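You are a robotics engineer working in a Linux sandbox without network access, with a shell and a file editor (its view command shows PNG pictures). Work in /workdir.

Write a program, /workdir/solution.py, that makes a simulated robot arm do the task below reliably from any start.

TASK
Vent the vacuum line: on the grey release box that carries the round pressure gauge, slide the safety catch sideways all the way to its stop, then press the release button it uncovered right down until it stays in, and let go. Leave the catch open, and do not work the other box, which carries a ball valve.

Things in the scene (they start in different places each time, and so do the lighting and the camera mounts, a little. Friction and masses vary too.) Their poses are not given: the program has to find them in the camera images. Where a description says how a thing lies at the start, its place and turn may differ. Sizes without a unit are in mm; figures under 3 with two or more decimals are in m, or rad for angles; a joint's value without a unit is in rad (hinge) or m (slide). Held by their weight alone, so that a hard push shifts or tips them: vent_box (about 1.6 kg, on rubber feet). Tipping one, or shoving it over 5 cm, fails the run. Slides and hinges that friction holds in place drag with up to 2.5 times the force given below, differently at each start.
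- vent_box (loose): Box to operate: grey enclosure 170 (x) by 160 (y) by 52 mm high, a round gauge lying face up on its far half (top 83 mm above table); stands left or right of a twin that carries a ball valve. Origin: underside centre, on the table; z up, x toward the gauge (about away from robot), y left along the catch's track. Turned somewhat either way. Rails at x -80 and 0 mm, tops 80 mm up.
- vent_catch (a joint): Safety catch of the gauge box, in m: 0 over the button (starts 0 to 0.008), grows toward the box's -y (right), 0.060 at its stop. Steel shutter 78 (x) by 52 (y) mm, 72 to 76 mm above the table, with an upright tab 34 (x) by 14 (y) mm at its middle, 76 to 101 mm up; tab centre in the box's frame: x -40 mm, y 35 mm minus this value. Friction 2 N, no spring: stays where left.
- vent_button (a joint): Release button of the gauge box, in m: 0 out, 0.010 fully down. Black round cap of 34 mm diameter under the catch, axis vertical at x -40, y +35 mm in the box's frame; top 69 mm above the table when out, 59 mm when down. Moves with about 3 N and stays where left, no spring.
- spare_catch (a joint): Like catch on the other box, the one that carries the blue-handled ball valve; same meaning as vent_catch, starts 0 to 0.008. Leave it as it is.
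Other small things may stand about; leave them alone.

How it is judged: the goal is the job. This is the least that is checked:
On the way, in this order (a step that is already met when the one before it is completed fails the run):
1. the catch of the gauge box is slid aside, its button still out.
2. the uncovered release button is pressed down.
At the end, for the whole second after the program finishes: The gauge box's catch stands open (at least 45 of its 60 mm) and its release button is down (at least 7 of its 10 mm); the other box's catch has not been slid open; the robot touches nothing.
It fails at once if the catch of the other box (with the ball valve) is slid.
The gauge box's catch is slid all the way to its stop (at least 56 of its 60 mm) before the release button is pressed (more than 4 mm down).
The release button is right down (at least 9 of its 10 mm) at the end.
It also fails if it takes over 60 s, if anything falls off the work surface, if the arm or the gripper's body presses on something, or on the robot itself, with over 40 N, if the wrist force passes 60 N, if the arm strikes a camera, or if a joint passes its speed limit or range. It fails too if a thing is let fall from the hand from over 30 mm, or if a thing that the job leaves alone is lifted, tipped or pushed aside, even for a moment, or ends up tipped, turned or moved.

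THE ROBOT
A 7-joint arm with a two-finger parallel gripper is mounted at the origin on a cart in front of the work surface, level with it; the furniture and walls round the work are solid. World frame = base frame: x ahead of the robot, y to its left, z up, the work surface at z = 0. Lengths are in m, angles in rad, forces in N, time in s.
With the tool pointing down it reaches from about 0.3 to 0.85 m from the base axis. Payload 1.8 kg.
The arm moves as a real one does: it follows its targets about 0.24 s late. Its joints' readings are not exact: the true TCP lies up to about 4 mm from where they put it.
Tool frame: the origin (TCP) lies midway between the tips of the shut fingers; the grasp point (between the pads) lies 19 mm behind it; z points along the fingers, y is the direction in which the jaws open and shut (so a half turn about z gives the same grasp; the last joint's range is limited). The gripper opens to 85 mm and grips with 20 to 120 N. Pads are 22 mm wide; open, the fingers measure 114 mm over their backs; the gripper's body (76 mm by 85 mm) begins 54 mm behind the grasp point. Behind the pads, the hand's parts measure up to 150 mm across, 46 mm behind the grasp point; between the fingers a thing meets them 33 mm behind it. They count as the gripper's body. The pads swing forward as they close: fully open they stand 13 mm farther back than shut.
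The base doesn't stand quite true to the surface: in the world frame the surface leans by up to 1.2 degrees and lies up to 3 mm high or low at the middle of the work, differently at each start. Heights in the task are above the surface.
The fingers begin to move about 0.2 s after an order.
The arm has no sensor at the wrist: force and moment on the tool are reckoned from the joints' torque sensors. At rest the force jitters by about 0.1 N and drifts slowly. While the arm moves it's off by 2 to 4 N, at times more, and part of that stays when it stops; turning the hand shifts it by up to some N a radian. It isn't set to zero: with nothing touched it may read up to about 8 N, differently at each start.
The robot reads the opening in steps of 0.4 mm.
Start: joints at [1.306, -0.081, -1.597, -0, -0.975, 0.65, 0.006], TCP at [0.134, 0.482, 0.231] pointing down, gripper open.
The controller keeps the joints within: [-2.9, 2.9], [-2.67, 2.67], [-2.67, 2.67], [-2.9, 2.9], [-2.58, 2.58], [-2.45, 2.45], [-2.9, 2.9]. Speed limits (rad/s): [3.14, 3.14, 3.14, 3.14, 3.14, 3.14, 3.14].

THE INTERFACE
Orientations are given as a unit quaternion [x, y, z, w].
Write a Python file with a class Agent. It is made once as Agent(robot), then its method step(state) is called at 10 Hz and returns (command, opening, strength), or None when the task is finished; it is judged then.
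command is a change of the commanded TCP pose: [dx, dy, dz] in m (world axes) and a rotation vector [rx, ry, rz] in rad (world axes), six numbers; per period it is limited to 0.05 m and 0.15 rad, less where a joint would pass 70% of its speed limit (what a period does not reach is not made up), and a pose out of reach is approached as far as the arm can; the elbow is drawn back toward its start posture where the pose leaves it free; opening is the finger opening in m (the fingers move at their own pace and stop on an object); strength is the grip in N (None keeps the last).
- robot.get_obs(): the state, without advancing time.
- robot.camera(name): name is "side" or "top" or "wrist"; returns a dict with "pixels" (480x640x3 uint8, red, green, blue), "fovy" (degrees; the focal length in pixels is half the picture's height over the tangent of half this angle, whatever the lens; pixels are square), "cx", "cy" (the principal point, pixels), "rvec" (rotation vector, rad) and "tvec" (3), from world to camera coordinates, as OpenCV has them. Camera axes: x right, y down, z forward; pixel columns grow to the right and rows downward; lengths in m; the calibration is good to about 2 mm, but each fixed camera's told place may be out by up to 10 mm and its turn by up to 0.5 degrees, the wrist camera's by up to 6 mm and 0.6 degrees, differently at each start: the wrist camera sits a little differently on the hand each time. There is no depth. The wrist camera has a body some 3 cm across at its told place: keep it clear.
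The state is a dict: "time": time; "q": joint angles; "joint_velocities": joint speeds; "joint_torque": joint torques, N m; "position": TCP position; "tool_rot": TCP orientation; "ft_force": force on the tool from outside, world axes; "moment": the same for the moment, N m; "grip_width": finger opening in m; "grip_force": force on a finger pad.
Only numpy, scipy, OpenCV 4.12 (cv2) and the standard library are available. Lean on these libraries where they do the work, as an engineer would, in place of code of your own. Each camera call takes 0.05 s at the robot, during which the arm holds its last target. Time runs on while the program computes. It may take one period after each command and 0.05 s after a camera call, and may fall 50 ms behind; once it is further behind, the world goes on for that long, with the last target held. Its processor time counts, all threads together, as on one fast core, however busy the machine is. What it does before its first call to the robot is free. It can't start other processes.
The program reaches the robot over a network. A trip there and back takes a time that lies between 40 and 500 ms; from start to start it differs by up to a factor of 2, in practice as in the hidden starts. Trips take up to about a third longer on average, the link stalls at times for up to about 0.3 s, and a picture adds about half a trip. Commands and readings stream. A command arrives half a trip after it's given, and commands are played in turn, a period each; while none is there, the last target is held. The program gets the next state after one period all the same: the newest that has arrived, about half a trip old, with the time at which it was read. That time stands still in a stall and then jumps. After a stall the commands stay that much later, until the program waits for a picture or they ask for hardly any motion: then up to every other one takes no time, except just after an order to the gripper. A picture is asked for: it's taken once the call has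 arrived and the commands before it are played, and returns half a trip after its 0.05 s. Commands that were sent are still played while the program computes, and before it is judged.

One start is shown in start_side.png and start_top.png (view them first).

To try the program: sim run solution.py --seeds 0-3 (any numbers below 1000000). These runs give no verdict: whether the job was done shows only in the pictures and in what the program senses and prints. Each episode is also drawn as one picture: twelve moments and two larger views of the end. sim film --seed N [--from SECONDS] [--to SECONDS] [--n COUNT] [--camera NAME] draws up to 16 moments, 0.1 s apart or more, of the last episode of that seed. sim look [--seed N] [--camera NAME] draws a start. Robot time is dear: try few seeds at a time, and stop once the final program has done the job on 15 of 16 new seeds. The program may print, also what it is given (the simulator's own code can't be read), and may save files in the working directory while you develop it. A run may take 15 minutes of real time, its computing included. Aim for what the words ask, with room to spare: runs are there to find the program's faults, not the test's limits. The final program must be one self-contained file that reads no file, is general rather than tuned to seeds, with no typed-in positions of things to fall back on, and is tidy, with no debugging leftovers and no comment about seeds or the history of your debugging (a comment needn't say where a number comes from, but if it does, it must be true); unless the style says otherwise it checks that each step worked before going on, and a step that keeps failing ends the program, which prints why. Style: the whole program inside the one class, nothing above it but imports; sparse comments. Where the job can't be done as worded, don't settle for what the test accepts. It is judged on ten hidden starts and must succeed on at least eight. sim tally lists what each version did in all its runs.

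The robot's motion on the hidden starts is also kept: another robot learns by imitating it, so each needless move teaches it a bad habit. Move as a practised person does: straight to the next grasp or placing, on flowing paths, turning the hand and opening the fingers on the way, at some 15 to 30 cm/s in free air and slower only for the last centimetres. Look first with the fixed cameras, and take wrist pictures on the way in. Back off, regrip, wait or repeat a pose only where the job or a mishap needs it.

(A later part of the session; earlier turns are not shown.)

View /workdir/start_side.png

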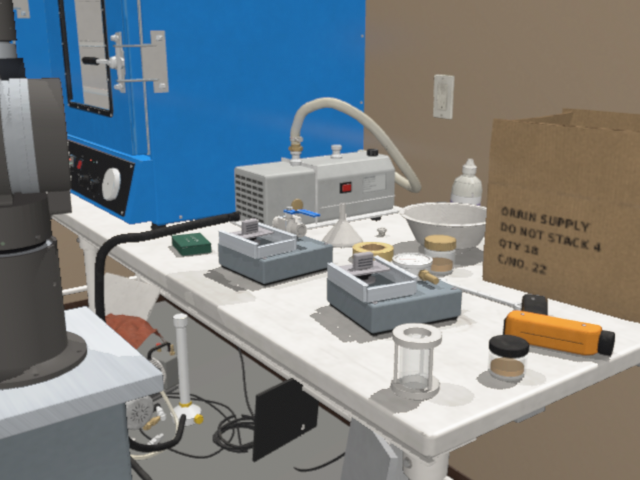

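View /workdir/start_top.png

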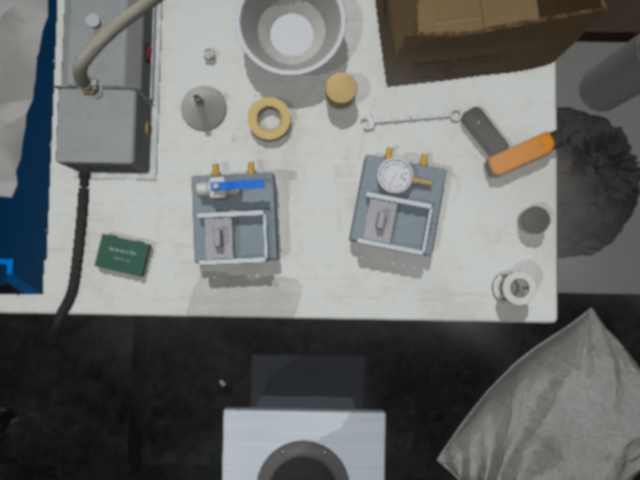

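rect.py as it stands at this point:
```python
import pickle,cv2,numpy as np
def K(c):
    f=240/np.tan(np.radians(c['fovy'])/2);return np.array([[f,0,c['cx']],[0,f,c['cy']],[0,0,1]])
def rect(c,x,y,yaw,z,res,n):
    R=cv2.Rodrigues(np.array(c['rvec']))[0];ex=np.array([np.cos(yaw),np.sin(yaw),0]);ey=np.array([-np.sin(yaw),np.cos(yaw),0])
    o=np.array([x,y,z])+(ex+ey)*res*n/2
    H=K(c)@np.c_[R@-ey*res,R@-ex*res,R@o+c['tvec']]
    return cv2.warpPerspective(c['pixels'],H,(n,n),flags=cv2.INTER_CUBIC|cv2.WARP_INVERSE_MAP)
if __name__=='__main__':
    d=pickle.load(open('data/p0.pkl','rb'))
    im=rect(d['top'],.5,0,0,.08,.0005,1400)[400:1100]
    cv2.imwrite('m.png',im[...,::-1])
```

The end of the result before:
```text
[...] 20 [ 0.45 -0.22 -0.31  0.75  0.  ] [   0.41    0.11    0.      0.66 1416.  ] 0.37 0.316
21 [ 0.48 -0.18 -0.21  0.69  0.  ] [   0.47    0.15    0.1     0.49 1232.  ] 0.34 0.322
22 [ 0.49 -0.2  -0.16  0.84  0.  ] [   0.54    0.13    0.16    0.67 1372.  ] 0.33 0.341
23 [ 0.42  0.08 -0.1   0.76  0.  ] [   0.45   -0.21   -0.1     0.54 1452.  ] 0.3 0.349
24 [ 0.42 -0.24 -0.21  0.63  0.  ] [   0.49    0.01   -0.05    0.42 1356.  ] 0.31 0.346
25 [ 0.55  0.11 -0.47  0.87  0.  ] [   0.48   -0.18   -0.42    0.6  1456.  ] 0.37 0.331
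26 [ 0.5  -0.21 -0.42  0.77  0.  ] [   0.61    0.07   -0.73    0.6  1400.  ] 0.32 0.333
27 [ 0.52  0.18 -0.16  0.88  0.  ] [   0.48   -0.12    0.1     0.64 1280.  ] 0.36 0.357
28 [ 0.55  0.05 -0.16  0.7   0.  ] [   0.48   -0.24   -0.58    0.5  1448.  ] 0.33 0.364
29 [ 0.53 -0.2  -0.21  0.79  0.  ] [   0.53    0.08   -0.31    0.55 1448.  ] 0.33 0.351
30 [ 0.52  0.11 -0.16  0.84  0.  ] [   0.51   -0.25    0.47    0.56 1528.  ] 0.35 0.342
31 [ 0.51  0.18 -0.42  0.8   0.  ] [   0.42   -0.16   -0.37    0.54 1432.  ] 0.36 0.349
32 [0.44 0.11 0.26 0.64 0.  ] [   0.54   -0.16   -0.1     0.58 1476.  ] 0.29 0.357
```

```bash
cd /workdir; (sed -n '1p' det.py; sed -n '2,3p' rect.py; sed -n '3,/return np.array(res)/p' det.py; cat <<'E'
import glob
from scipy.spatial.transform import Rotation as Rot
class Agent:
    def __init__(s,robot):
        s.r=robot;s.g=s.run();s.log=[];s.pics=[];s.open=.085
    def step(s,st):
        s.st=st
        try: c=next(s.g)
        except StopIteration:
            n=len(glob.glob('/workdir/data/e*.pkl'));pickle.dump((s.log,s.pics,s.box),open(f'/workdir/data/e{n}.pkl','wb'));return None
        s.log.append((st,s.p.copy(),s.R));return c,s.open,40
    def move(s,p,R,T):
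        p0,R0=s.p.copy(),s.R;w=(R*R0.inv()).as_rotvec();n=int(T*10);u0=0
        for k in range(1,n+1):
            t=k/n;u=t*t*(3-2*t);d=u-u0;u0=u
            s.p=p0+u*(p-p0);s.R=Rot.from_rotvec(w*u)*R0
            yield np.r_[(p-p0)*d,w*d]
    def pic(s,n='wrist'):
        s.pics.append((n,s.r.camera(n),s.r.get_obs(),len(s.log)))
    def run(s):
        s.pic('top');x,y,a=s.box=find(s.pics[0][1])[0,:3]
        s.p=s.st['position'].copy();s.R=Rot.from_quat(s.st['tool_rot'])
        B=Rot.from_euler('z',a);R=B*Rot.from_euler('x',np.pi);o=np.array([x,y,0])
        s.open=0
        yield from s.move(o+B.apply([-.04,.065,.19]),R,3)
        s.pic()
        yield from s.move(o+B.apply([-.04,.065,.15]),R,.6)
        s.pic()
        yield from s.move(o+B.apply([-.04,.065,.12]),R,.6)
        yield from s.move(s.p,R,1)
        s.pic()
E
) > ex.py; sim run ex.py --seeds 1-3
```

```text
seed 1: ran (8.42 s, 0.31 s of it while the program computed)
  peaks (forces smoothed over 0.04 s; joint_speed as a share of its limit): {'wrist_N': 1.11, 'joint_speed': 0.35}
seed 2: ran (8.4 s, 0.32 s of it while the program computed)
  peaks (forces smoothed over 0.04 s; joint_speed as a share of its limit): {'wrist_N': 0.95, 'joint_speed': 0.16}
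seed 3: ran (8.0 s, 0.34 s of it while the program computed)
  peaks (forces smoothed over 0.04 s; joint_speed as a share of its limit): {'wrist_N': 1.06, 'joint_speed': 0.32}
seed 1 drawn, picture: /workdir/pics/film_5_1.png
seed 2 drawn, picture: /workdir/pics/film_5_2.png
seed 3 drawn, picture: /workdir/pics/film_5_3.png
3 run
```

```bash
cd /workdir; python3 -c "
import pickle,cv2,numpy as np
from scipy.spatial.transform import Rotation as R
np.set_printoptions(precision=1,suppress=True,linewidth=200)
rows=[]
for n in range(3):
  log,pics,box=pickle.load(open(f'data/e{n}.pkl','rb'))
  rows.append(np.hstack([p[1]['pixels'][...,::-1] for p in pics[1:]]))
  print(box*1000)
  for nm,c,s,k in pics[1:]:
    Rc=R.from_rotvec(c['rvec']).as_matrix();C=-Rc.T@c['tvec'];Rt=R.from_quat(s['tool_rot']).as_matrix();print(k,s['time'],1000*Rt.T@(C-s['position']))
  if n<2:
   for s,p,r in log: print(round(s['time'],2),p*1000,s['position']*1000,np.degrees((R.from_quat(s['tool_rot'])*r.inv()).as_rotvec()),s['ft_force'],round(s['grip_width']*1000,1))
cv2.imwrite('m.png',np.vstack(rows))
"
```

View /workdir/m.png

View /workdir/pics/film_5_1.png

```text
[ 484.  -224.   366.5]
30 3.9917 [  74.9  -10.2 -143.9]
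36 5.0 [  77.1    2.9 -153.2]
52 7.0083 [  76.7    2.6 -143.6]
0.0 [133.7 478.3 228.1] [132.7 480.4 228.2] [-0.   0.   0.2] [-0.2 -4.  -1.2] 85.6
0.69 [136.4 472.1 227.7] [132.7 480.5 228.3] [0.  0.  0.7] [-0.3 -3.9 -1.2] 85.6
0.79 [140.9 462.  227.1] [132.7 480.5 228.3] [-0.   0.   1.5] [-0.4 -3.7 -1.2] 85.6
0.88 [146.8 448.5 226.3] [132.7 480.5 228.3] [-0.   0.   2.6] [-0.4 -3.7 -1.4] 85.6
0.98 [154.2 431.7 225.4] [132.7 480.5 228.3] [-0.  0.  4.] [-0.4 -3.7 -1.2] 85.6
1.08 [162.9 412.  224.2] [132.9 480.3 229.6] [0.1 0.  5.5] [-0.7 -4.3 -1.7] 78.8
1.18 [172.8 389.7 222.9] [136.  479.2 233. ] [ 0.7 -0.2  7. ] [ 0.4 -1.8 -0.2] 65.0
1.28 [183.7 365.  221.5] [139.1 469.5 231.8] [ 0.5 -0.1  8.3] [ 0.1 -2.4 -0.4] 50.4
1.38 [195.5 338.3 220. ] [144.2 457.6 230.6] [ 0.4 -0.1  9.5] [-0.1 -2.6  0.7] 34.8
1.49 [208.1 309.8 218.3] [151.5 441.8 229.9] [ 0.4 -0.1 10.5] [-0.3 -3.3  0.2] 17.4
1.58 [221.3 279.9 216.6] [158.9 425.9 229.4] [ 0.5 -0.1 11.7] [ 0.4 -2.1 -1.6] 3.6
1.68 [235.  248.8 214.8] [168.3 405.8 228.6] [ 0.5 -0.2 12.6] [-0.4 -3.1 -2. ] 0.0
1.79 [249.1 216.8 212.9] [179.6 381.3 227.6] [ 0.5 -0.2 13.2] [-2.1 -2.3 -1.6] 0.0
1.88 [263.5 184.3 211. ] [190.1 358.5 226.5] [ 0.5 -0.3 14. ] [-0.6 -3.1 -0.4] 0.0
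1.99 [278.  151.4 209.1] [203.5 329.4 225.1] [ 0.5 -0.3 14.3] [-0.7 -2.7  0.4] 0.0
2.08 [292.5 118.5 207.2] [215.5 303.2 223.7] [ 0.5 -0.4 14.8] [-1.3 -3.  -2.9] 0.0
2.18 [306.9  86.  205.3] [229.2 273.5 222.1] [ 0.5 -0.4 15.1] [-2.5 -3.7 -2.8] 0.0
2.28 [321.1  54.  203.4] [243.4 242.6 220.3] [ 0.5 -0.5 15.2] [-2.2 -2.6 -1.3] 0.0
2.38 [334.8  22.9 201.6] [257.8 211.  218.4] [ 0.4 -0.6 15.1] [-1.7 -1.5 -2.1] 0.0
2.49 [348.   -7.  199.9] [273.7 176.1 216.2] [ 0.4 -0.6 14.7] [-2.6 -2.6 -1.7] 0.0
2.59 [360.6 -35.5 198.3] [288.3 143.7 214.2] [ 0.3 -0.7 14.3] [-1.9 -2.4 -2.3] 0.0
2.68 [372.4 -62.2 196.7] [301.1 113.8 212.5] [ 0.3 -0.7 14. ] [-1.9 -3.8 -2.2] 0.0
2.78 [383.3 -86.9 195.3] [313.   81.1 211. ] [ 0.1 -0.6 13.4] [-2.6 -2.3 -0.4] 0.0
2.88 [ 393.1 -109.2  194. ] [323.6  49.4 205.7] [ 0.1 -0.2 12.6] [-4.  -4.3 -1.7] 0.0
2.99 [ 401.8 -128.9  192.8] [338.7  16.7 204.2] [ 0.  -0.3 11.5] [-2.9 -4.2 -1.3] 0.0
3.08 [ 409.2 -145.7  191.9] [350.8 -10.  202.7] [-0.  -0.4 10.7] [-4.1 -3.5 -0.8] 0.0
3.18 [ 415.2 -159.2  191.1] [362.7 -37.9 201.1] [-0.  -0.4  9.5] [-3.3 -3.7 -1.3] 0.0
3.28 [ 419.7 -169.3  190.5] [373.5 -64.  199.6] [-0.1 -0.4  8.2] [-3.1 -3.5 -1.2] 0.0
3.38 [ 422.4 -175.5  190.1] [383.5 -88.1 198.1] [-0.1 -0.3  6.8] [-4.7 -3.6 -0.6] 0.0
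3.48 [ 423.4 -177.7  190. ] [ 392.4 -109.8  196.8] [-0.1 -0.3  5.2] [-2.5 -2.9 -1.1] 0.0
3.58 [ 423.4 -177.7  187. ] [ 400.2 -128.8  195.5] [-0.1 -0.3  3.7] [-2.8 -2.1 -2.1] 0.0
4.1 [ 423.4 -177.7  179.6] [ 422.7 -174.1  193.1] [ 0.1 -0.4  0.2] [-4.9 -2.2 -2.4] 0.0
4.19 [ 423.4 -177.7  170. ] [ 423.5 -175.1  193.2] [ 0.1 -0.4  0.1] [-4.7 -2.6 -2. ] 0.0
4.3 [ 423.4 -177.7  160.4] [ 424.  -175.7  193.2] [ 0.1 -0.4  0.1] [-5.1 -2.3 -2. ] 0.0
4.4 [ 423.4 -177.7  153. ] [ 424.2 -176.   192.8] [ 0.1 -0.4  0. ] [-5.4 -2.4 -2.3] 0.0
4.49 [ 423.4 -177.7  150. ] [ 424.7 -176.3  192.3] [ 0.1 -0.5  0. ] [-5.4 -2.8 -2.4] 0.0
4.59 [ 423.4 -177.7  147.8] [ 427.3 -177.5  189.7] [-0.1 -0.8  0. ] [-4.9 -3.2 -1.2] 0.0
5.11 [ 423.4 -177.7  142.2] [ 424.4 -176.4  155.1] [ 0.1 -0.4 -0. ] [-3.8 -4.2  0.2] 0.0
5.21 [ 423.4 -177.7  135. ] [ 424.6 -176.5  154.3] [ 0.1 -0.5 -0. ] [-3.5 -3.7  0.6] 0.0
5.31 [ 423.4 -177.7  127.8] [ 424.6 -176.5  153.8] [ 0.1 -0.5 -0. ] [-3.8 -3.3  0.6] 0.0
5.41 [ 423.4 -177.7  122.2] [ 424.7 -176.5  153.2] [ 0.1 -0.5 -0. ] [-3.8 -3.7  1.1] 0.0
5.51 [ 423.4 -177.7  120. ] [ 424.9 -176.6  151.1] [ 0.1 -0.5 -0. ] [-4.  -3.8  1. ] 0.0
5.61 [ 423.4 -177.7  120. ] [ 424.7 -176.6  146.8] [ 0.1 -0.5 -0. ] [-4.8 -3.4  0.3] 0.0
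5.7 [ 423.4 -177.7  120. ] [ 424.6 -176.2  141.3] [ 0.1 -0.5 -0. ] [-5.  -3.8  0.4] 0.0
5.8 [ 423.4 -177.7  120. ] [ 424.3 -176.2  134.9] [ 0.1 -0.4 -0. ] [-4.3 -4.8  0. ] 0.0
5.91 [ 423.4 -177.7  120. ] [ 424.  -176.1  129. ] [ 0.1 -0.4 -0. ] [-5.  -3.5 -0.7] 0.0
6.0 [ 423.4 -177.7  120. ] [ 424.1 -176.1  125.9] [ 0.1 -0.4 -0. ] [-6.5 -4.  -0.4] 0.0
6.11 [ 423.4 -177.7  120. ] [ 424.4 -176.2  124.5] [ 0.1 -0.4 -0. ] [-5.5 -3.6 -0.5] 0.0
6.21 [ 423.4 -177.7  120. ] [ 424.6 -176.3  123.9] [ 0.1 -0.5 -0. ] [-5.9 -3.6 -0.4] 0.0
6.3 [ 423.4 -177.7  120. ] [ 424.6 -176.3  123.6] [ 0.1 -0.5 -0. ] [-6.1 -3.5 -0.7] 0.0
6.41 [ 423.4 -177.7  120. ] [ 424.6 -176.3  123.4] [ 0.1 -0.5 -0. ] [-6.5 -3.6 -0.5] 0.0
6.51 [ 423.4 -177.7  120. ] [ 424.5 -176.3  123.2] [ 0.1 -0.5 -0. ] [-5.9 -3.5 -0.5] 0.0
[ 540.    98.  -209.4]
30 3.9917 [  70.    -2.5 -143.9]
36 4.9917 [  77.2    2.5 -153.2]
52 6.9917 [  76.7    2.6 -143.6]
0.0 [132.9 474.9 222.1] [131.6 475.9 222.2] [-0.   0.   0.3] [-0.2 -0.3 -4.1] 85.6
0.68 [136.5 472.  221.8] [131.5 475.8 222. ] [-0.   0.   1.1] [ 0.7 -0.7 -4.5] 85.6
0.79 [142.3 467.3 221.3] [131.5 475.7 221.8] [-0.1  0.   2.4] [ 0.7 -1.1 -4.7] 85.6
0.89 [150.2 461.  220.6] [131.6 475.9 222.1] [-0.   0.1  4.2] [ 0.6 -0.9 -4.3] 85.6
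0.98 [160.  453.2 219.8] [131.5 475.7 221.9] [-0.1  0.1  6.4] [ 0.5 -0.9 -4.3] 85.6
1.09 [171.4 444.1 218.8] [132.  475.6 222.4] [-0.   0.1  8.8] [-0.3 -1.2 -3.9] 76.7
1.19 [184.4 433.7 217.7] [135.6 475.5 225.6] [ 0.3 -0.  11.1] [-0.7 -2.2 -3. ] 62.8
1.28 [198.7 422.2 216.5] [141.1 475.6 229.4] [ 0.9 -0.2 13.3] [-0.2 -0.3 -3.7] 49.0
1.39 [214.3 409.8 215.2] [149.3 471.5 232. ] [ 1.1 -0.4 15.1] [ 0.4  0.2 -3.7] 32.3
1.48 [230.8 396.6 213.8] [157.4 464.  230.4] [ 0.9 -0.4 17.1] [ 0.2 -2.1 -5.5] 17.4
1.59 [248.3 382.7 212.4] [168.3 454.9 228.9] [ 0.8 -0.4 18.6] [-0.7 -1.8 -4.1] 1.1
1.69 [266.3 368.2 210.8] [180.2 445.5 227.9] [ 0.8 -0.5 20. ] [-2.1 -1.7 -4.6] 0.0
1.79 [284.9 353.3 209.3] [193.5 435.  226.8] [ 0.7 -0.5 21.3] [-2.  -1.6 -5.6] 0.0
1.89 [303.9 338.2 207.7] [208.1 423.5 225.7] [ 0.7 -0.5 22.3] [-0.8 -1.2 -4.7] 0.0
1.98 [323.  322.9 206.1] [222.5 412.1 224.5] [ 0.6 -0.6 23.3] [ 0.3 -0.9 -4.7] 0.0
2.09 [342.1 307.6 204.5] [240.6 397.8 223.1] [ 0.6 -0.6 23.6] [-1.9 -2.6 -5.3] 0.0
2.18 [361.  292.5 202.9] [256.6 385.1 221.8] [ 0.5 -0.7 24.3] [-1.2 -2.2 -3.7] 0.0
2.29 [379.6 277.6 201.3] [276.2 369.5 220.1] [ 0.4 -0.7 24. ] [-1.6 -0.8 -3.8] 0.0
2.39 [397.7 263.2 199.8] [294.6 354.5 218.5] [ 0.3 -0.7 23.9] [ 0.  -2.5 -4.1] 0.0
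2.49 [415.1 249.2 198.3] [312.7 338.7 217.8] [ 0.2 -0.8 23.6] [-1.2 -1.5 -6.9] 0.0
2.58 [431.7 236.  196.9] [329.2 324.  217.2] [ 0.1 -0.8 23.4] [-1.8 -1.5 -4.5] 0.0
2.69 [447.2 223.6 195.6] [347.5 306.  212.4] [-0.1 -0.5 22.3] [-1.5 -2.8 -2.9] 0.0
2.78 [461.6 212.1 194.4] [364.  292.1 210.1] [-0.2 -0.4 21.7] [-0.6 -1.6 -4.8] 0.0
2.89 [474.6 201.7 193.3] [384.2 276.9 208.7] [-0.2 -0.6 20.1] [-2.4 -1.5 -6.1] 0.0
2.99 [486.  192.6 192.4] [402.3 263.2 207.2] [-0.2 -0.7 18.7] [-0.7 -2.6 -5.5] 0.0
3.08 [495.8 184.8 191.6] [417.8 250.8 205.8] [-0.2 -0.7 17.4] [-1.3 -3.5 -4.7] 0.0
3.19 [503.7 178.5 190.9] [435.  236.8 204.2] [-0.3 -0.7 15.2] [-1.9 -2.9 -4. ] 0.0
3.29 [509.5 173.8 190.4] [449.9 224.8 202.9] [-0.3 -0.7 13.2] [-0.8 -2.7 -4.1] 0.0
3.39 [513.1 170.9 190.1] [463.5 213.7 201.6] [-0.3 -0.7 10.9] [ 0.1 -2.5 -4.6] 0.0
3.48 [514.4 169.9 190. ] [475.4 204.9 201. ] [-0.3 -0.8  8.6] [-2.1 -3.2 -3.9] 0.0
3.59 [514.4 169.9 187. ] [488.6 196.3 200.6] [-0.3 -0.9  6. ] [-0.6 -3.1 -2.4] 0.0
4.09 [514.4 169.9 179.6] [515.  176.9 199.2] [-0.3 -1.   0.3] [-1.5 -2.2 -2.9] 0.0
4.2 [514.4 169.9 170. ] [515.8 176.4 199.2] [-0.3 -1.   0.1] [-2.4 -2.3 -2.7] 0.0
4.3 [514.4 169.9 160.4] [516.1 176.2 199.2] [-0.3 -1.1  0.1] [-1.8 -2.4 -2.6] 0.0
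4.4 [514.4 169.9 153. ] [516.3 176.1 199. ] [-0.3 -1.1  0. ] [-1.  -2.  -2.4] 0.0
4.5 [514.4 169.9 150. ] [517.1 176.2 198.3] [-0.3 -1.1  0. ] [-1.7 -1.2 -2.2] 0.0
4.6 [514.4 169.9 147.8] [519.5 176.9 194.8] [-0.2 -1.5  0. ] [-0.7 -1.4 -1. ] 0.0
5.09 [514.4 169.9 142.2] [516.5 175.7 161.2] [-0.3 -1.  -0. ] [-1.  -1.8 -4.5] 0.0
5.19 [514.4 169.9 135. ] [516.8 175.7 160.4] [-0.3 -1.1 -0. ] [-1.1 -2.  -4.1] 0.0
5.29 [514.4 169.9 127.8] [516.8 175.7 159.9] [-0.3 -1.1  0. ] [-1.5 -1.9 -4. ] 0.0
5.39 [514.4 169.9 122.2] [516.9 175.8 159.3] [-0.3 -1.1  0. ] [-2.  -2.  -3.7] 0.0
5.49 [514.4 169.9 120. ] [517.1 175.8 157.3] [-0.3 -1.1  0. ] [-2.3 -1.8 -3.1] 0.0
5.59 [514.4 169.9 120. ] [516.9 175.8 152.9] [-0.3 -1.1  0. ] [-2.8 -1.5 -3.8] 0.0
5.69 [514.4 169.9 120. ] [516.6 175.7 146.8] [-0.3 -1.1  0. ] [-2.3 -1.9 -3.2] 0.0
5.79 [514.4 169.9 120. ] [516.3 175.6 140.3] [-0.3 -1.   0. ] [-2.5 -2.1 -2.9] 0.0
5.89 [514.4 169.9 120. ] [516.1 175.5 134.9] [-0.3 -1.   0. ] [-2.7 -2.2 -2.9] 0.0
5.99 [514.4 169.9 120. ] [516.1 175.6 131.7] [-0.3 -1.   0. ] [-3.2 -1.7 -2.9] 0.0
6.08 [514.4 169.9 120. ] [516.5 175.7 130.6] [-0.3 -1.   0. ] [-2.9 -1.3 -3.4] 0.0
6.18 [514.4 169.9 120. ] [516.7 175.8 130. ] [-0.3 -1.1  0. ] [-2.8 -1.2 -3.2] 0.0
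6.28 [514.4 169.9 120. ] [516.7 175.8 129.7] [-0.3 -1.1  0. ] [-2.4 -1.6 -3.3] 0.0
6.38 [514.4 169.9 120. ] [516.6 175.7 129.4] [-0.3 -1.1  0. ] [-2.2 -1.8 -3.3] 0.0
6.48 [514.4 169.9 120. ] [516.6 175.7 129.3] [-0.3 -1.1  0. ] [-2.4 -1.8 -3.4] 0.0
[ 542.  -206.   261.8]
30 3.8417 [  73.1   -8.3 -143.4]
36 4.725 [  77.2    2.7 -151.7]
52 6.625 [  76.7    2.6 -143.6]
```

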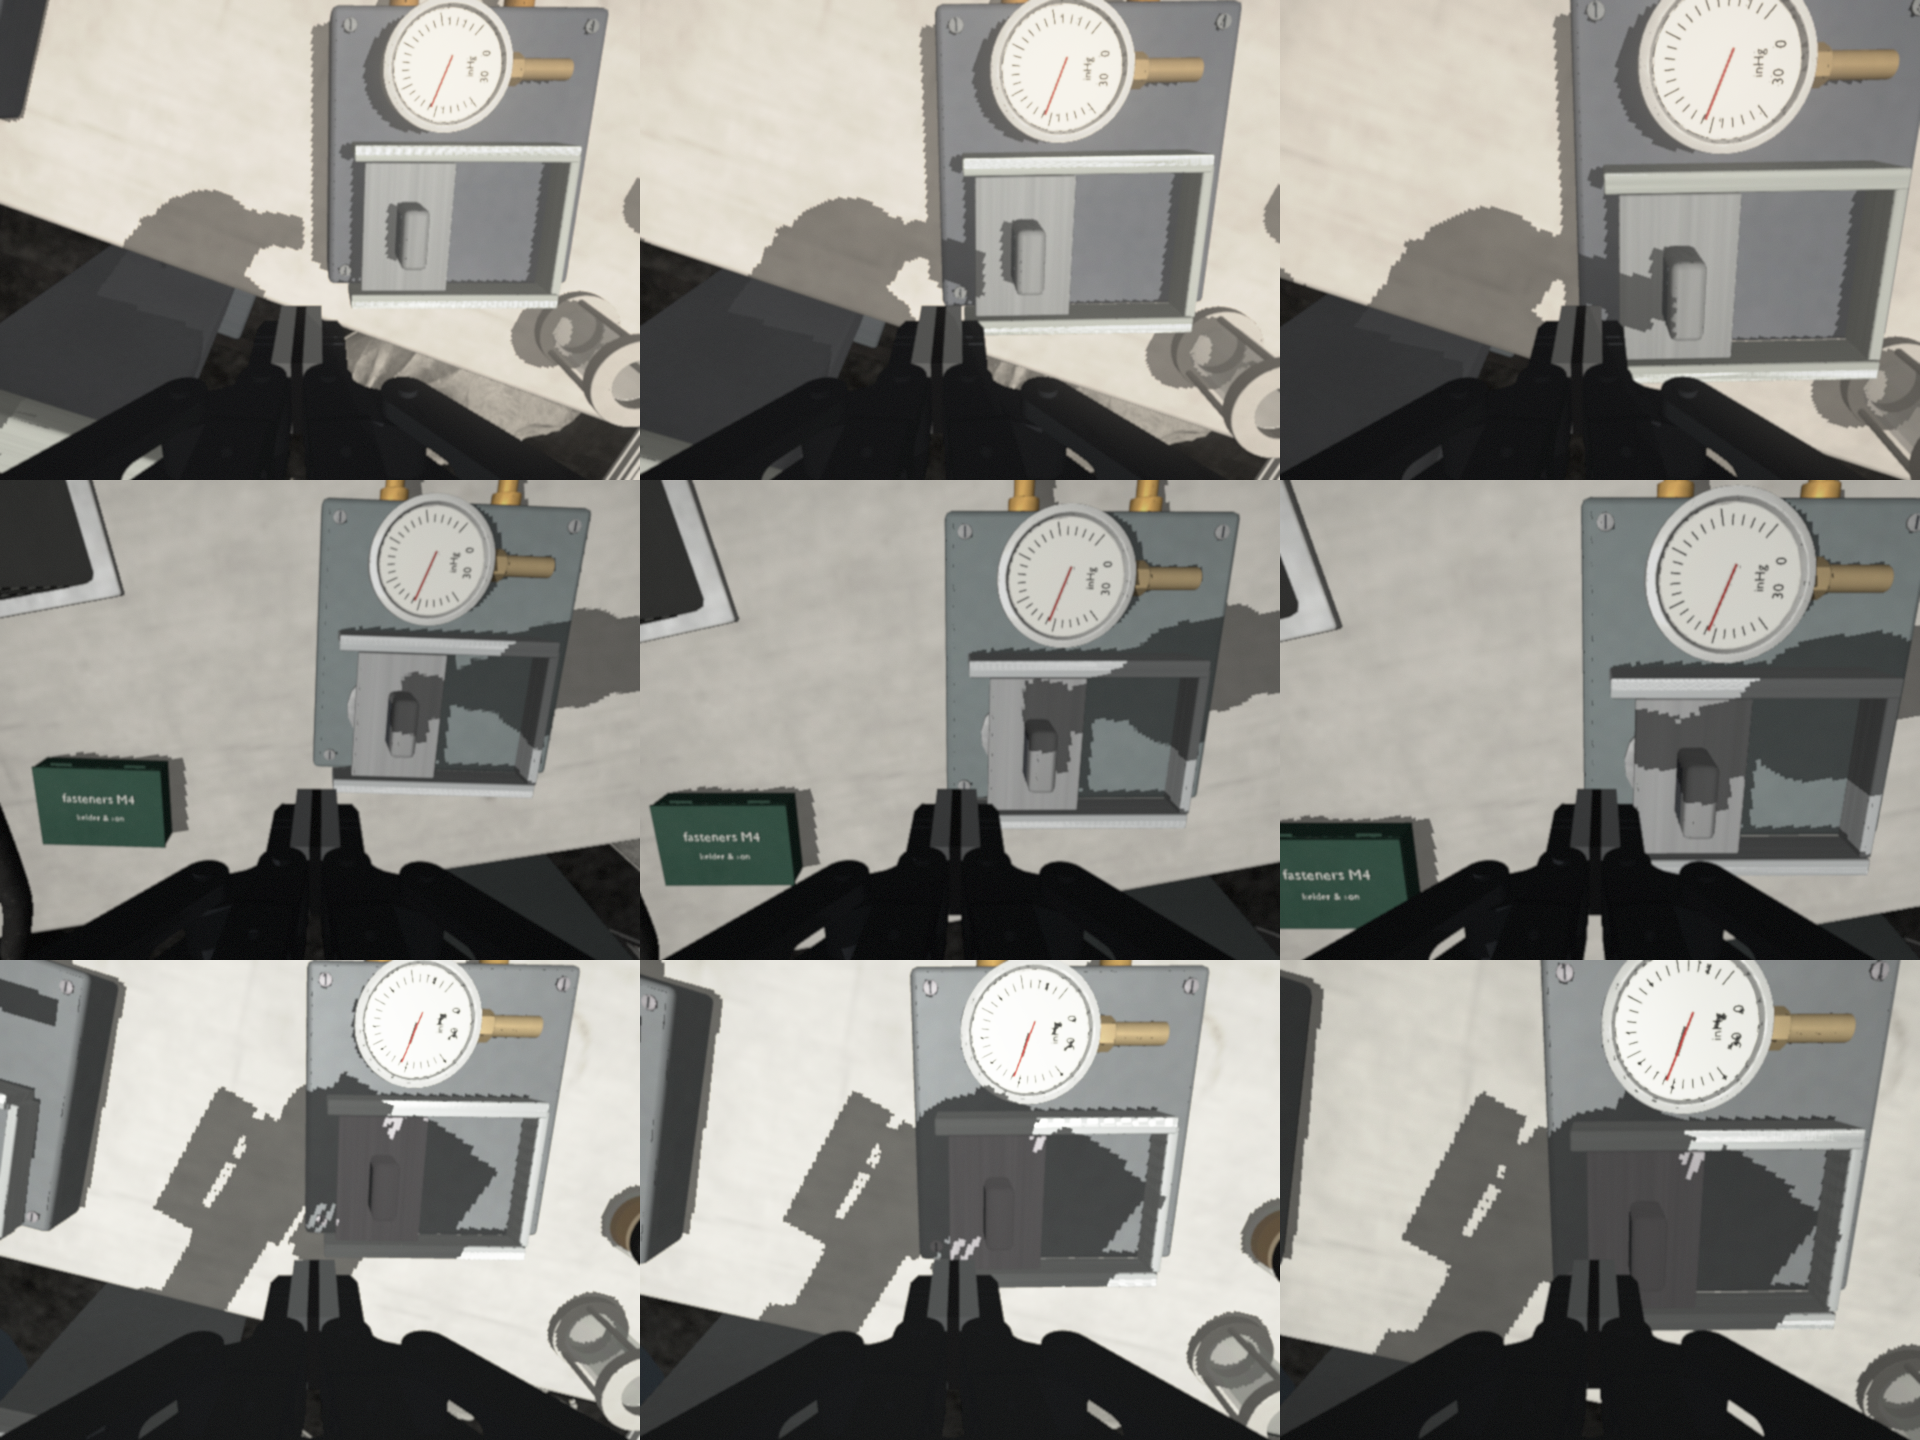

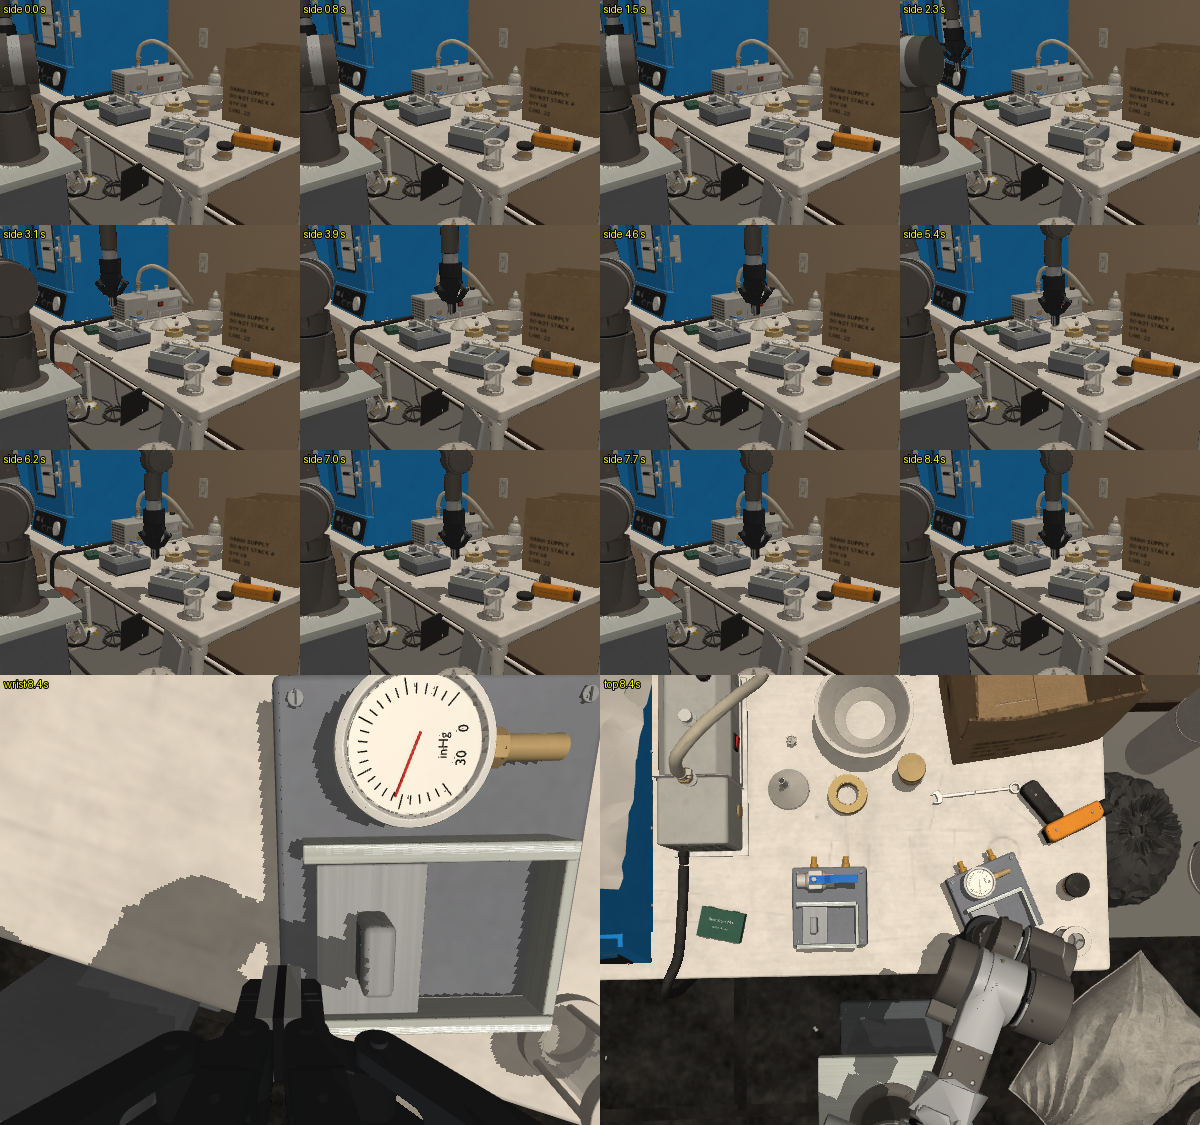

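```bash
cd /workdir; python3 -c "
import pickle,cv2,numpy as np
from rect import *
o=[];t=[]
for n,k in ((0,2),(1,2)):
  log,pics,box=pickle.load(open(f'data/e{n}.pkl','rb'))
  o.append(rect(pics[k][1],*box,.08,.00025,900))
for n in range(3):
  log,pics,box=pickle.load(open(f'data/e{n}.pkl','rb'))
  t.append(cv2.resize((255*(pics[1][1]['pixels'][280:400,250:370]/255)**.6).astype('u1'),None,fx=5,fy=5,interpolation=cv2.INTER_CUBIC))
cv2.imwrite('m.png',np.vstack([np.hstack(o),np.hstack(t)])[...,::-1])
"
```

View /workdir/m.png

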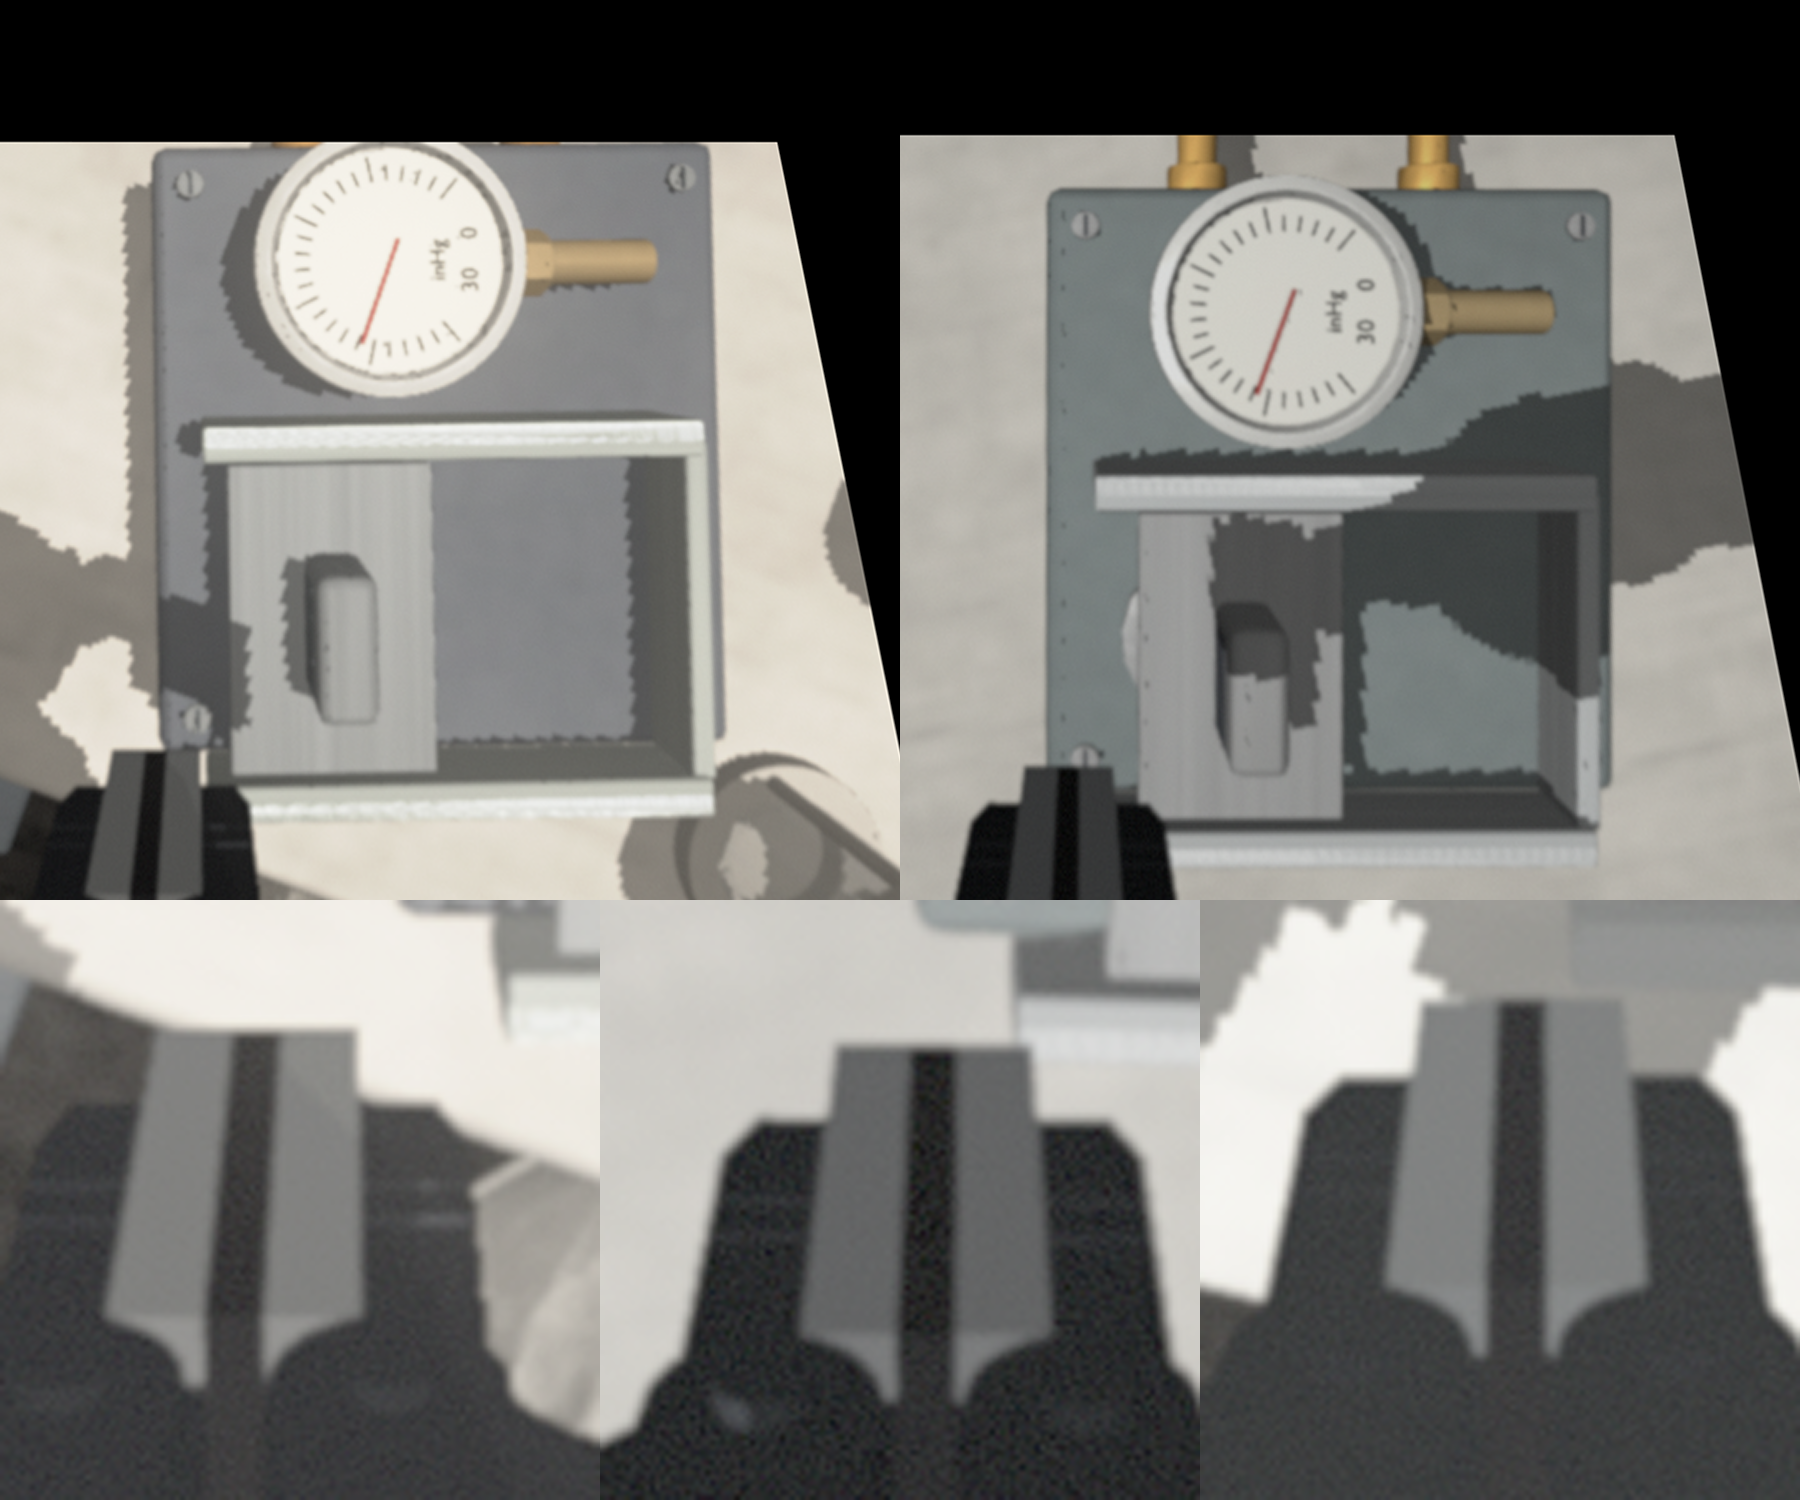

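```bash
cd /workdir; cat > vis.py <<'E'
import pickle,cv2,numpy as np,time,sys
from scipy.spatial.transform import Rotation as Rot
from scipy.optimize import least_squares
from scipy.ndimage import map_coordinates
from rect import K
def line(a,b,n,k): return np.c_[np.linspace(a,b,k)/1000,np.tile(n,(k,1))]
def ring(x,y,z,r,k,sg=-1):
    a=np.linspace(0,2*np.pi,k,endpoint=False);n=np.c_[np.cos(a),np.sin(a),0*a]
    return np.c_[([x,y,z]+r*n)/1000,sg*n]
G=dict(
ff=line((9,-52,80),(9,64,80),(-1,0,0),30),
fn=line((0,-48,80),(0,64,80),(1,0,0),30),
nf=line((-80,-48,80),(-80,64,80),(-1,0,0),30),
nn=line((-89,-52,80),(-89,64,80),(1,0,0),30),
si=line((-76,-52,80),(-4,-52,80),(0,-1,0),20),
end=line((2,67,80),(7,67,80),(0,-1,0),5),
g=ring(50,22,80,34,60),
bl=line((-70,80,49),(75,80,49),(0,1,0),25),
br=line((15,-80,49),(75,-80,49),(0,-1,0),15),
bf=line((85,-72,49),(85,72,49),(1,0,0),20))
M=np.vstack(list(G.values()));lab=np.concatenate([[k]*len(v) for k,v in G.items()])
def proj(c,P): 
    q=(Rot.from_rotvec(c['rvec']).apply(P)+c['tvec'])@K(c).T;return q[:,:2]/q[:,2:]
def place(p,P): return Rot.from_rotvec(p[3:]).apply(P)+p[:3]
def fit(c,p,spans=(14,8,4,3)):
    g=cv2.GaussianBlur(np.log(c['pixels'].astype('f4').mean(2)+20),(0,0),.8)
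    for span in spans:
        u=proj(c,place(p,M[:,:3]));t=proj(c,place(p,M[:,:3]+1e-3*np.cross(M[:,3:],[0,0,1])))-u
        n=np.c_[t[:,1],-t[:,0]];n/=np.linalg.norm(n,axis=1)[:,None]
        d=np.arange(-span-1,span+1.1,.5);S=(u[:,None]+d[None,:,None]*n[:,None]).astype('f4')
        v=cv2.remap(g,S[...,0],S[...,1],cv2.INTER_LINEAR,borderMode=cv2.BORDER_REPLICATE)
        e=v[:,4:]-v[:,:-4];d=d[2:-2]
        k=(e*np.exp(-.5*(d/span)**2)).argmax(1);ok=(e[np.arange(len(e)),k]>.04)&(u>4).all(1)&(u<[636,476]).all(1)
        off=d[k];tg=u+off[:,None]*n
        f=lambda q:np.r_[((proj(c,place(q,M[ok,:3]))-tg[ok])*n[ok]).sum(1),q[3:5]/.005]
        p=least_squares(f,p,loss='cauchy',f_scale=span/4,x_scale=[1,1,1,10,10,10],max_nfev=8).x
    r=np.full(len(M),np.nan);r[ok]=-f(p)[:-2]
    return p,r,tg,ok
if __name__=='__main__':
  np.set_printoptions(precision=1,suppress=True,linewidth=200);rows=[]
  for n,dd in enumerate([(.006,-.002,0),(-.005,-.007,0),(0,0,0)]):
    log,pics,box=pickle.load(open(f'data/e{n}.pkl','rb'));row=[]
    for nm,c,s,k in pics[1:]:
        p=np.array([box[0],box[1],0,0,0,box[2]]);t=time.process_time()
        p,r,tg,ok=fit(c,p,(25,20,14,8,4,3))
        print(p[:3]*1000,np.degrees(p[3:]),(abs(r)<1.5).mean().round(2),{k:float(np.nanmedian(r[lab==k]).round(1)) for k in G},round(time.process_time()-t,2))
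        im=c['pixels'][...,::-1].copy()
        for u,rr in zip(proj(c,place(p,M[:,:3])),r): cv2.circle(im,tuple(np.rint(u).astype(int)),1,(0,255,0) if abs(rr)<1.5 else (0,0,255),-1)
        row.append(im)
    rows.append(np.hstack(row))
  cv2.imwrite('m.png',np.vstack(rows))
E
python3 vis.py 2>&1 | grep -v -i warn
```

View /workdir/m.png

```text
  print(p[:3]*1000,np.degrees(p[3:]),(abs(r)<1.5).mean().round(2),{k:float(np.nanmedian(r[lab==k]).round(1)) for k in G},round(time.process_time()-t,2))
[ 481.8 -229.     0.7] [ 2.3  1.6 21.5] 0.73 {'ff': 0.0, 'fn': 0.5, 'nf': -0.4, 'nn': 0.4, 'si': 0.3, 'end': -3.3, 'g': -0.5, 'bl': 3.3, 'br': -0.5, 'bf': -0.2} 0.03
[ 482.3 -227.3    2.6] [ 3.   1.3 21.5] 0.73 {'ff': 0.0, 'fn': 0.5, 'nf': -0.6, 'nn': 0.1, 'si': 0.9, 'end': -3.0, 'g': -0.5, 'bl': 0.9, 'br': -0.3, 'bf': nan} 0.04
[ 484.3 -227.7    3.1] [ 1.9  0.1 21.4] 0.63 {'ff': 0.4, 'fn': 0.6, 'nf': -0.0, 'nn': -0.5, 'si': -0.0, 'end': -2.0, 'g': 0.0, 'bl': 0.6, 'br': nan, 'bf': nan} 0.03
[524.6  97.7   0. ] [  2.1  -0.1 -12.3] 0.83 {'ff': 0.0, 'fn': 0.5, 'nf': 0.0, 'nn': 0.5, 'si': 0.4, 'end': -3.1, 'g': -0.5, 'bl': 2.6, 'br': -0.6, 'bf': -0.2} 0.03
[536.9  97.    2.4] [  2.    1.5 -12.5] 0.4 {'ff': 0.4, 'fn': 0.6, 'nf': 2.0, 'nn': -0.0, 'si': 0.1, 'end': nan, 'g': -0.1, 'bl': -0.0, 'br': 0.0, 'bf': nan} 0.03
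[546.5  95.5  12.5] [  2.1  -3.3 -12.1] 0.31 {'ff': 0.2, 'fn': -0.2, 'nf': -0.1, 'nn': -0.1, 'si': 0.4, 'end': nan, 'g': -0.7, 'bl': -0.0, 'br': nan, 'bf': nan} 0.03
[ 538.7 -190.     0.8] [ 3.4 -0.7 15.2] 0.74 {'ff': 0.3, 'fn': 0.5, 'nf': -1.1, 'nn': -0.1, 'si': 0.3, 'end': -3.1, 'g': -0.0, 'bl': 0.5, 'br': -0.0, 'bf': -0.8} 0.03
[ 538.2 -190.5    0.4] [ 3.4 -0.2 15.3] 0.7 {'ff': 0.4, 'fn': 1.1, 'nf': -1.0, 'nn': 0.9, 'si': 0.5, 'end': -3.1, 'g': 0.1, 'bl': 0.5, 'br': 0.0, 'bf': -0.1} 0.03
[ 539.2 -190.7    0.3] [ 3.2 -0.7 15.1] 0.66 {'ff': 0.0, 'fn': 1.0, 'nf': -1.0, 'nn': 0.5, 'si': 0.0, 'end': -3.0, 'g': -0.0, 'bl': 0.1, 'br': 0.0, 'bf': nan} 0.03
```

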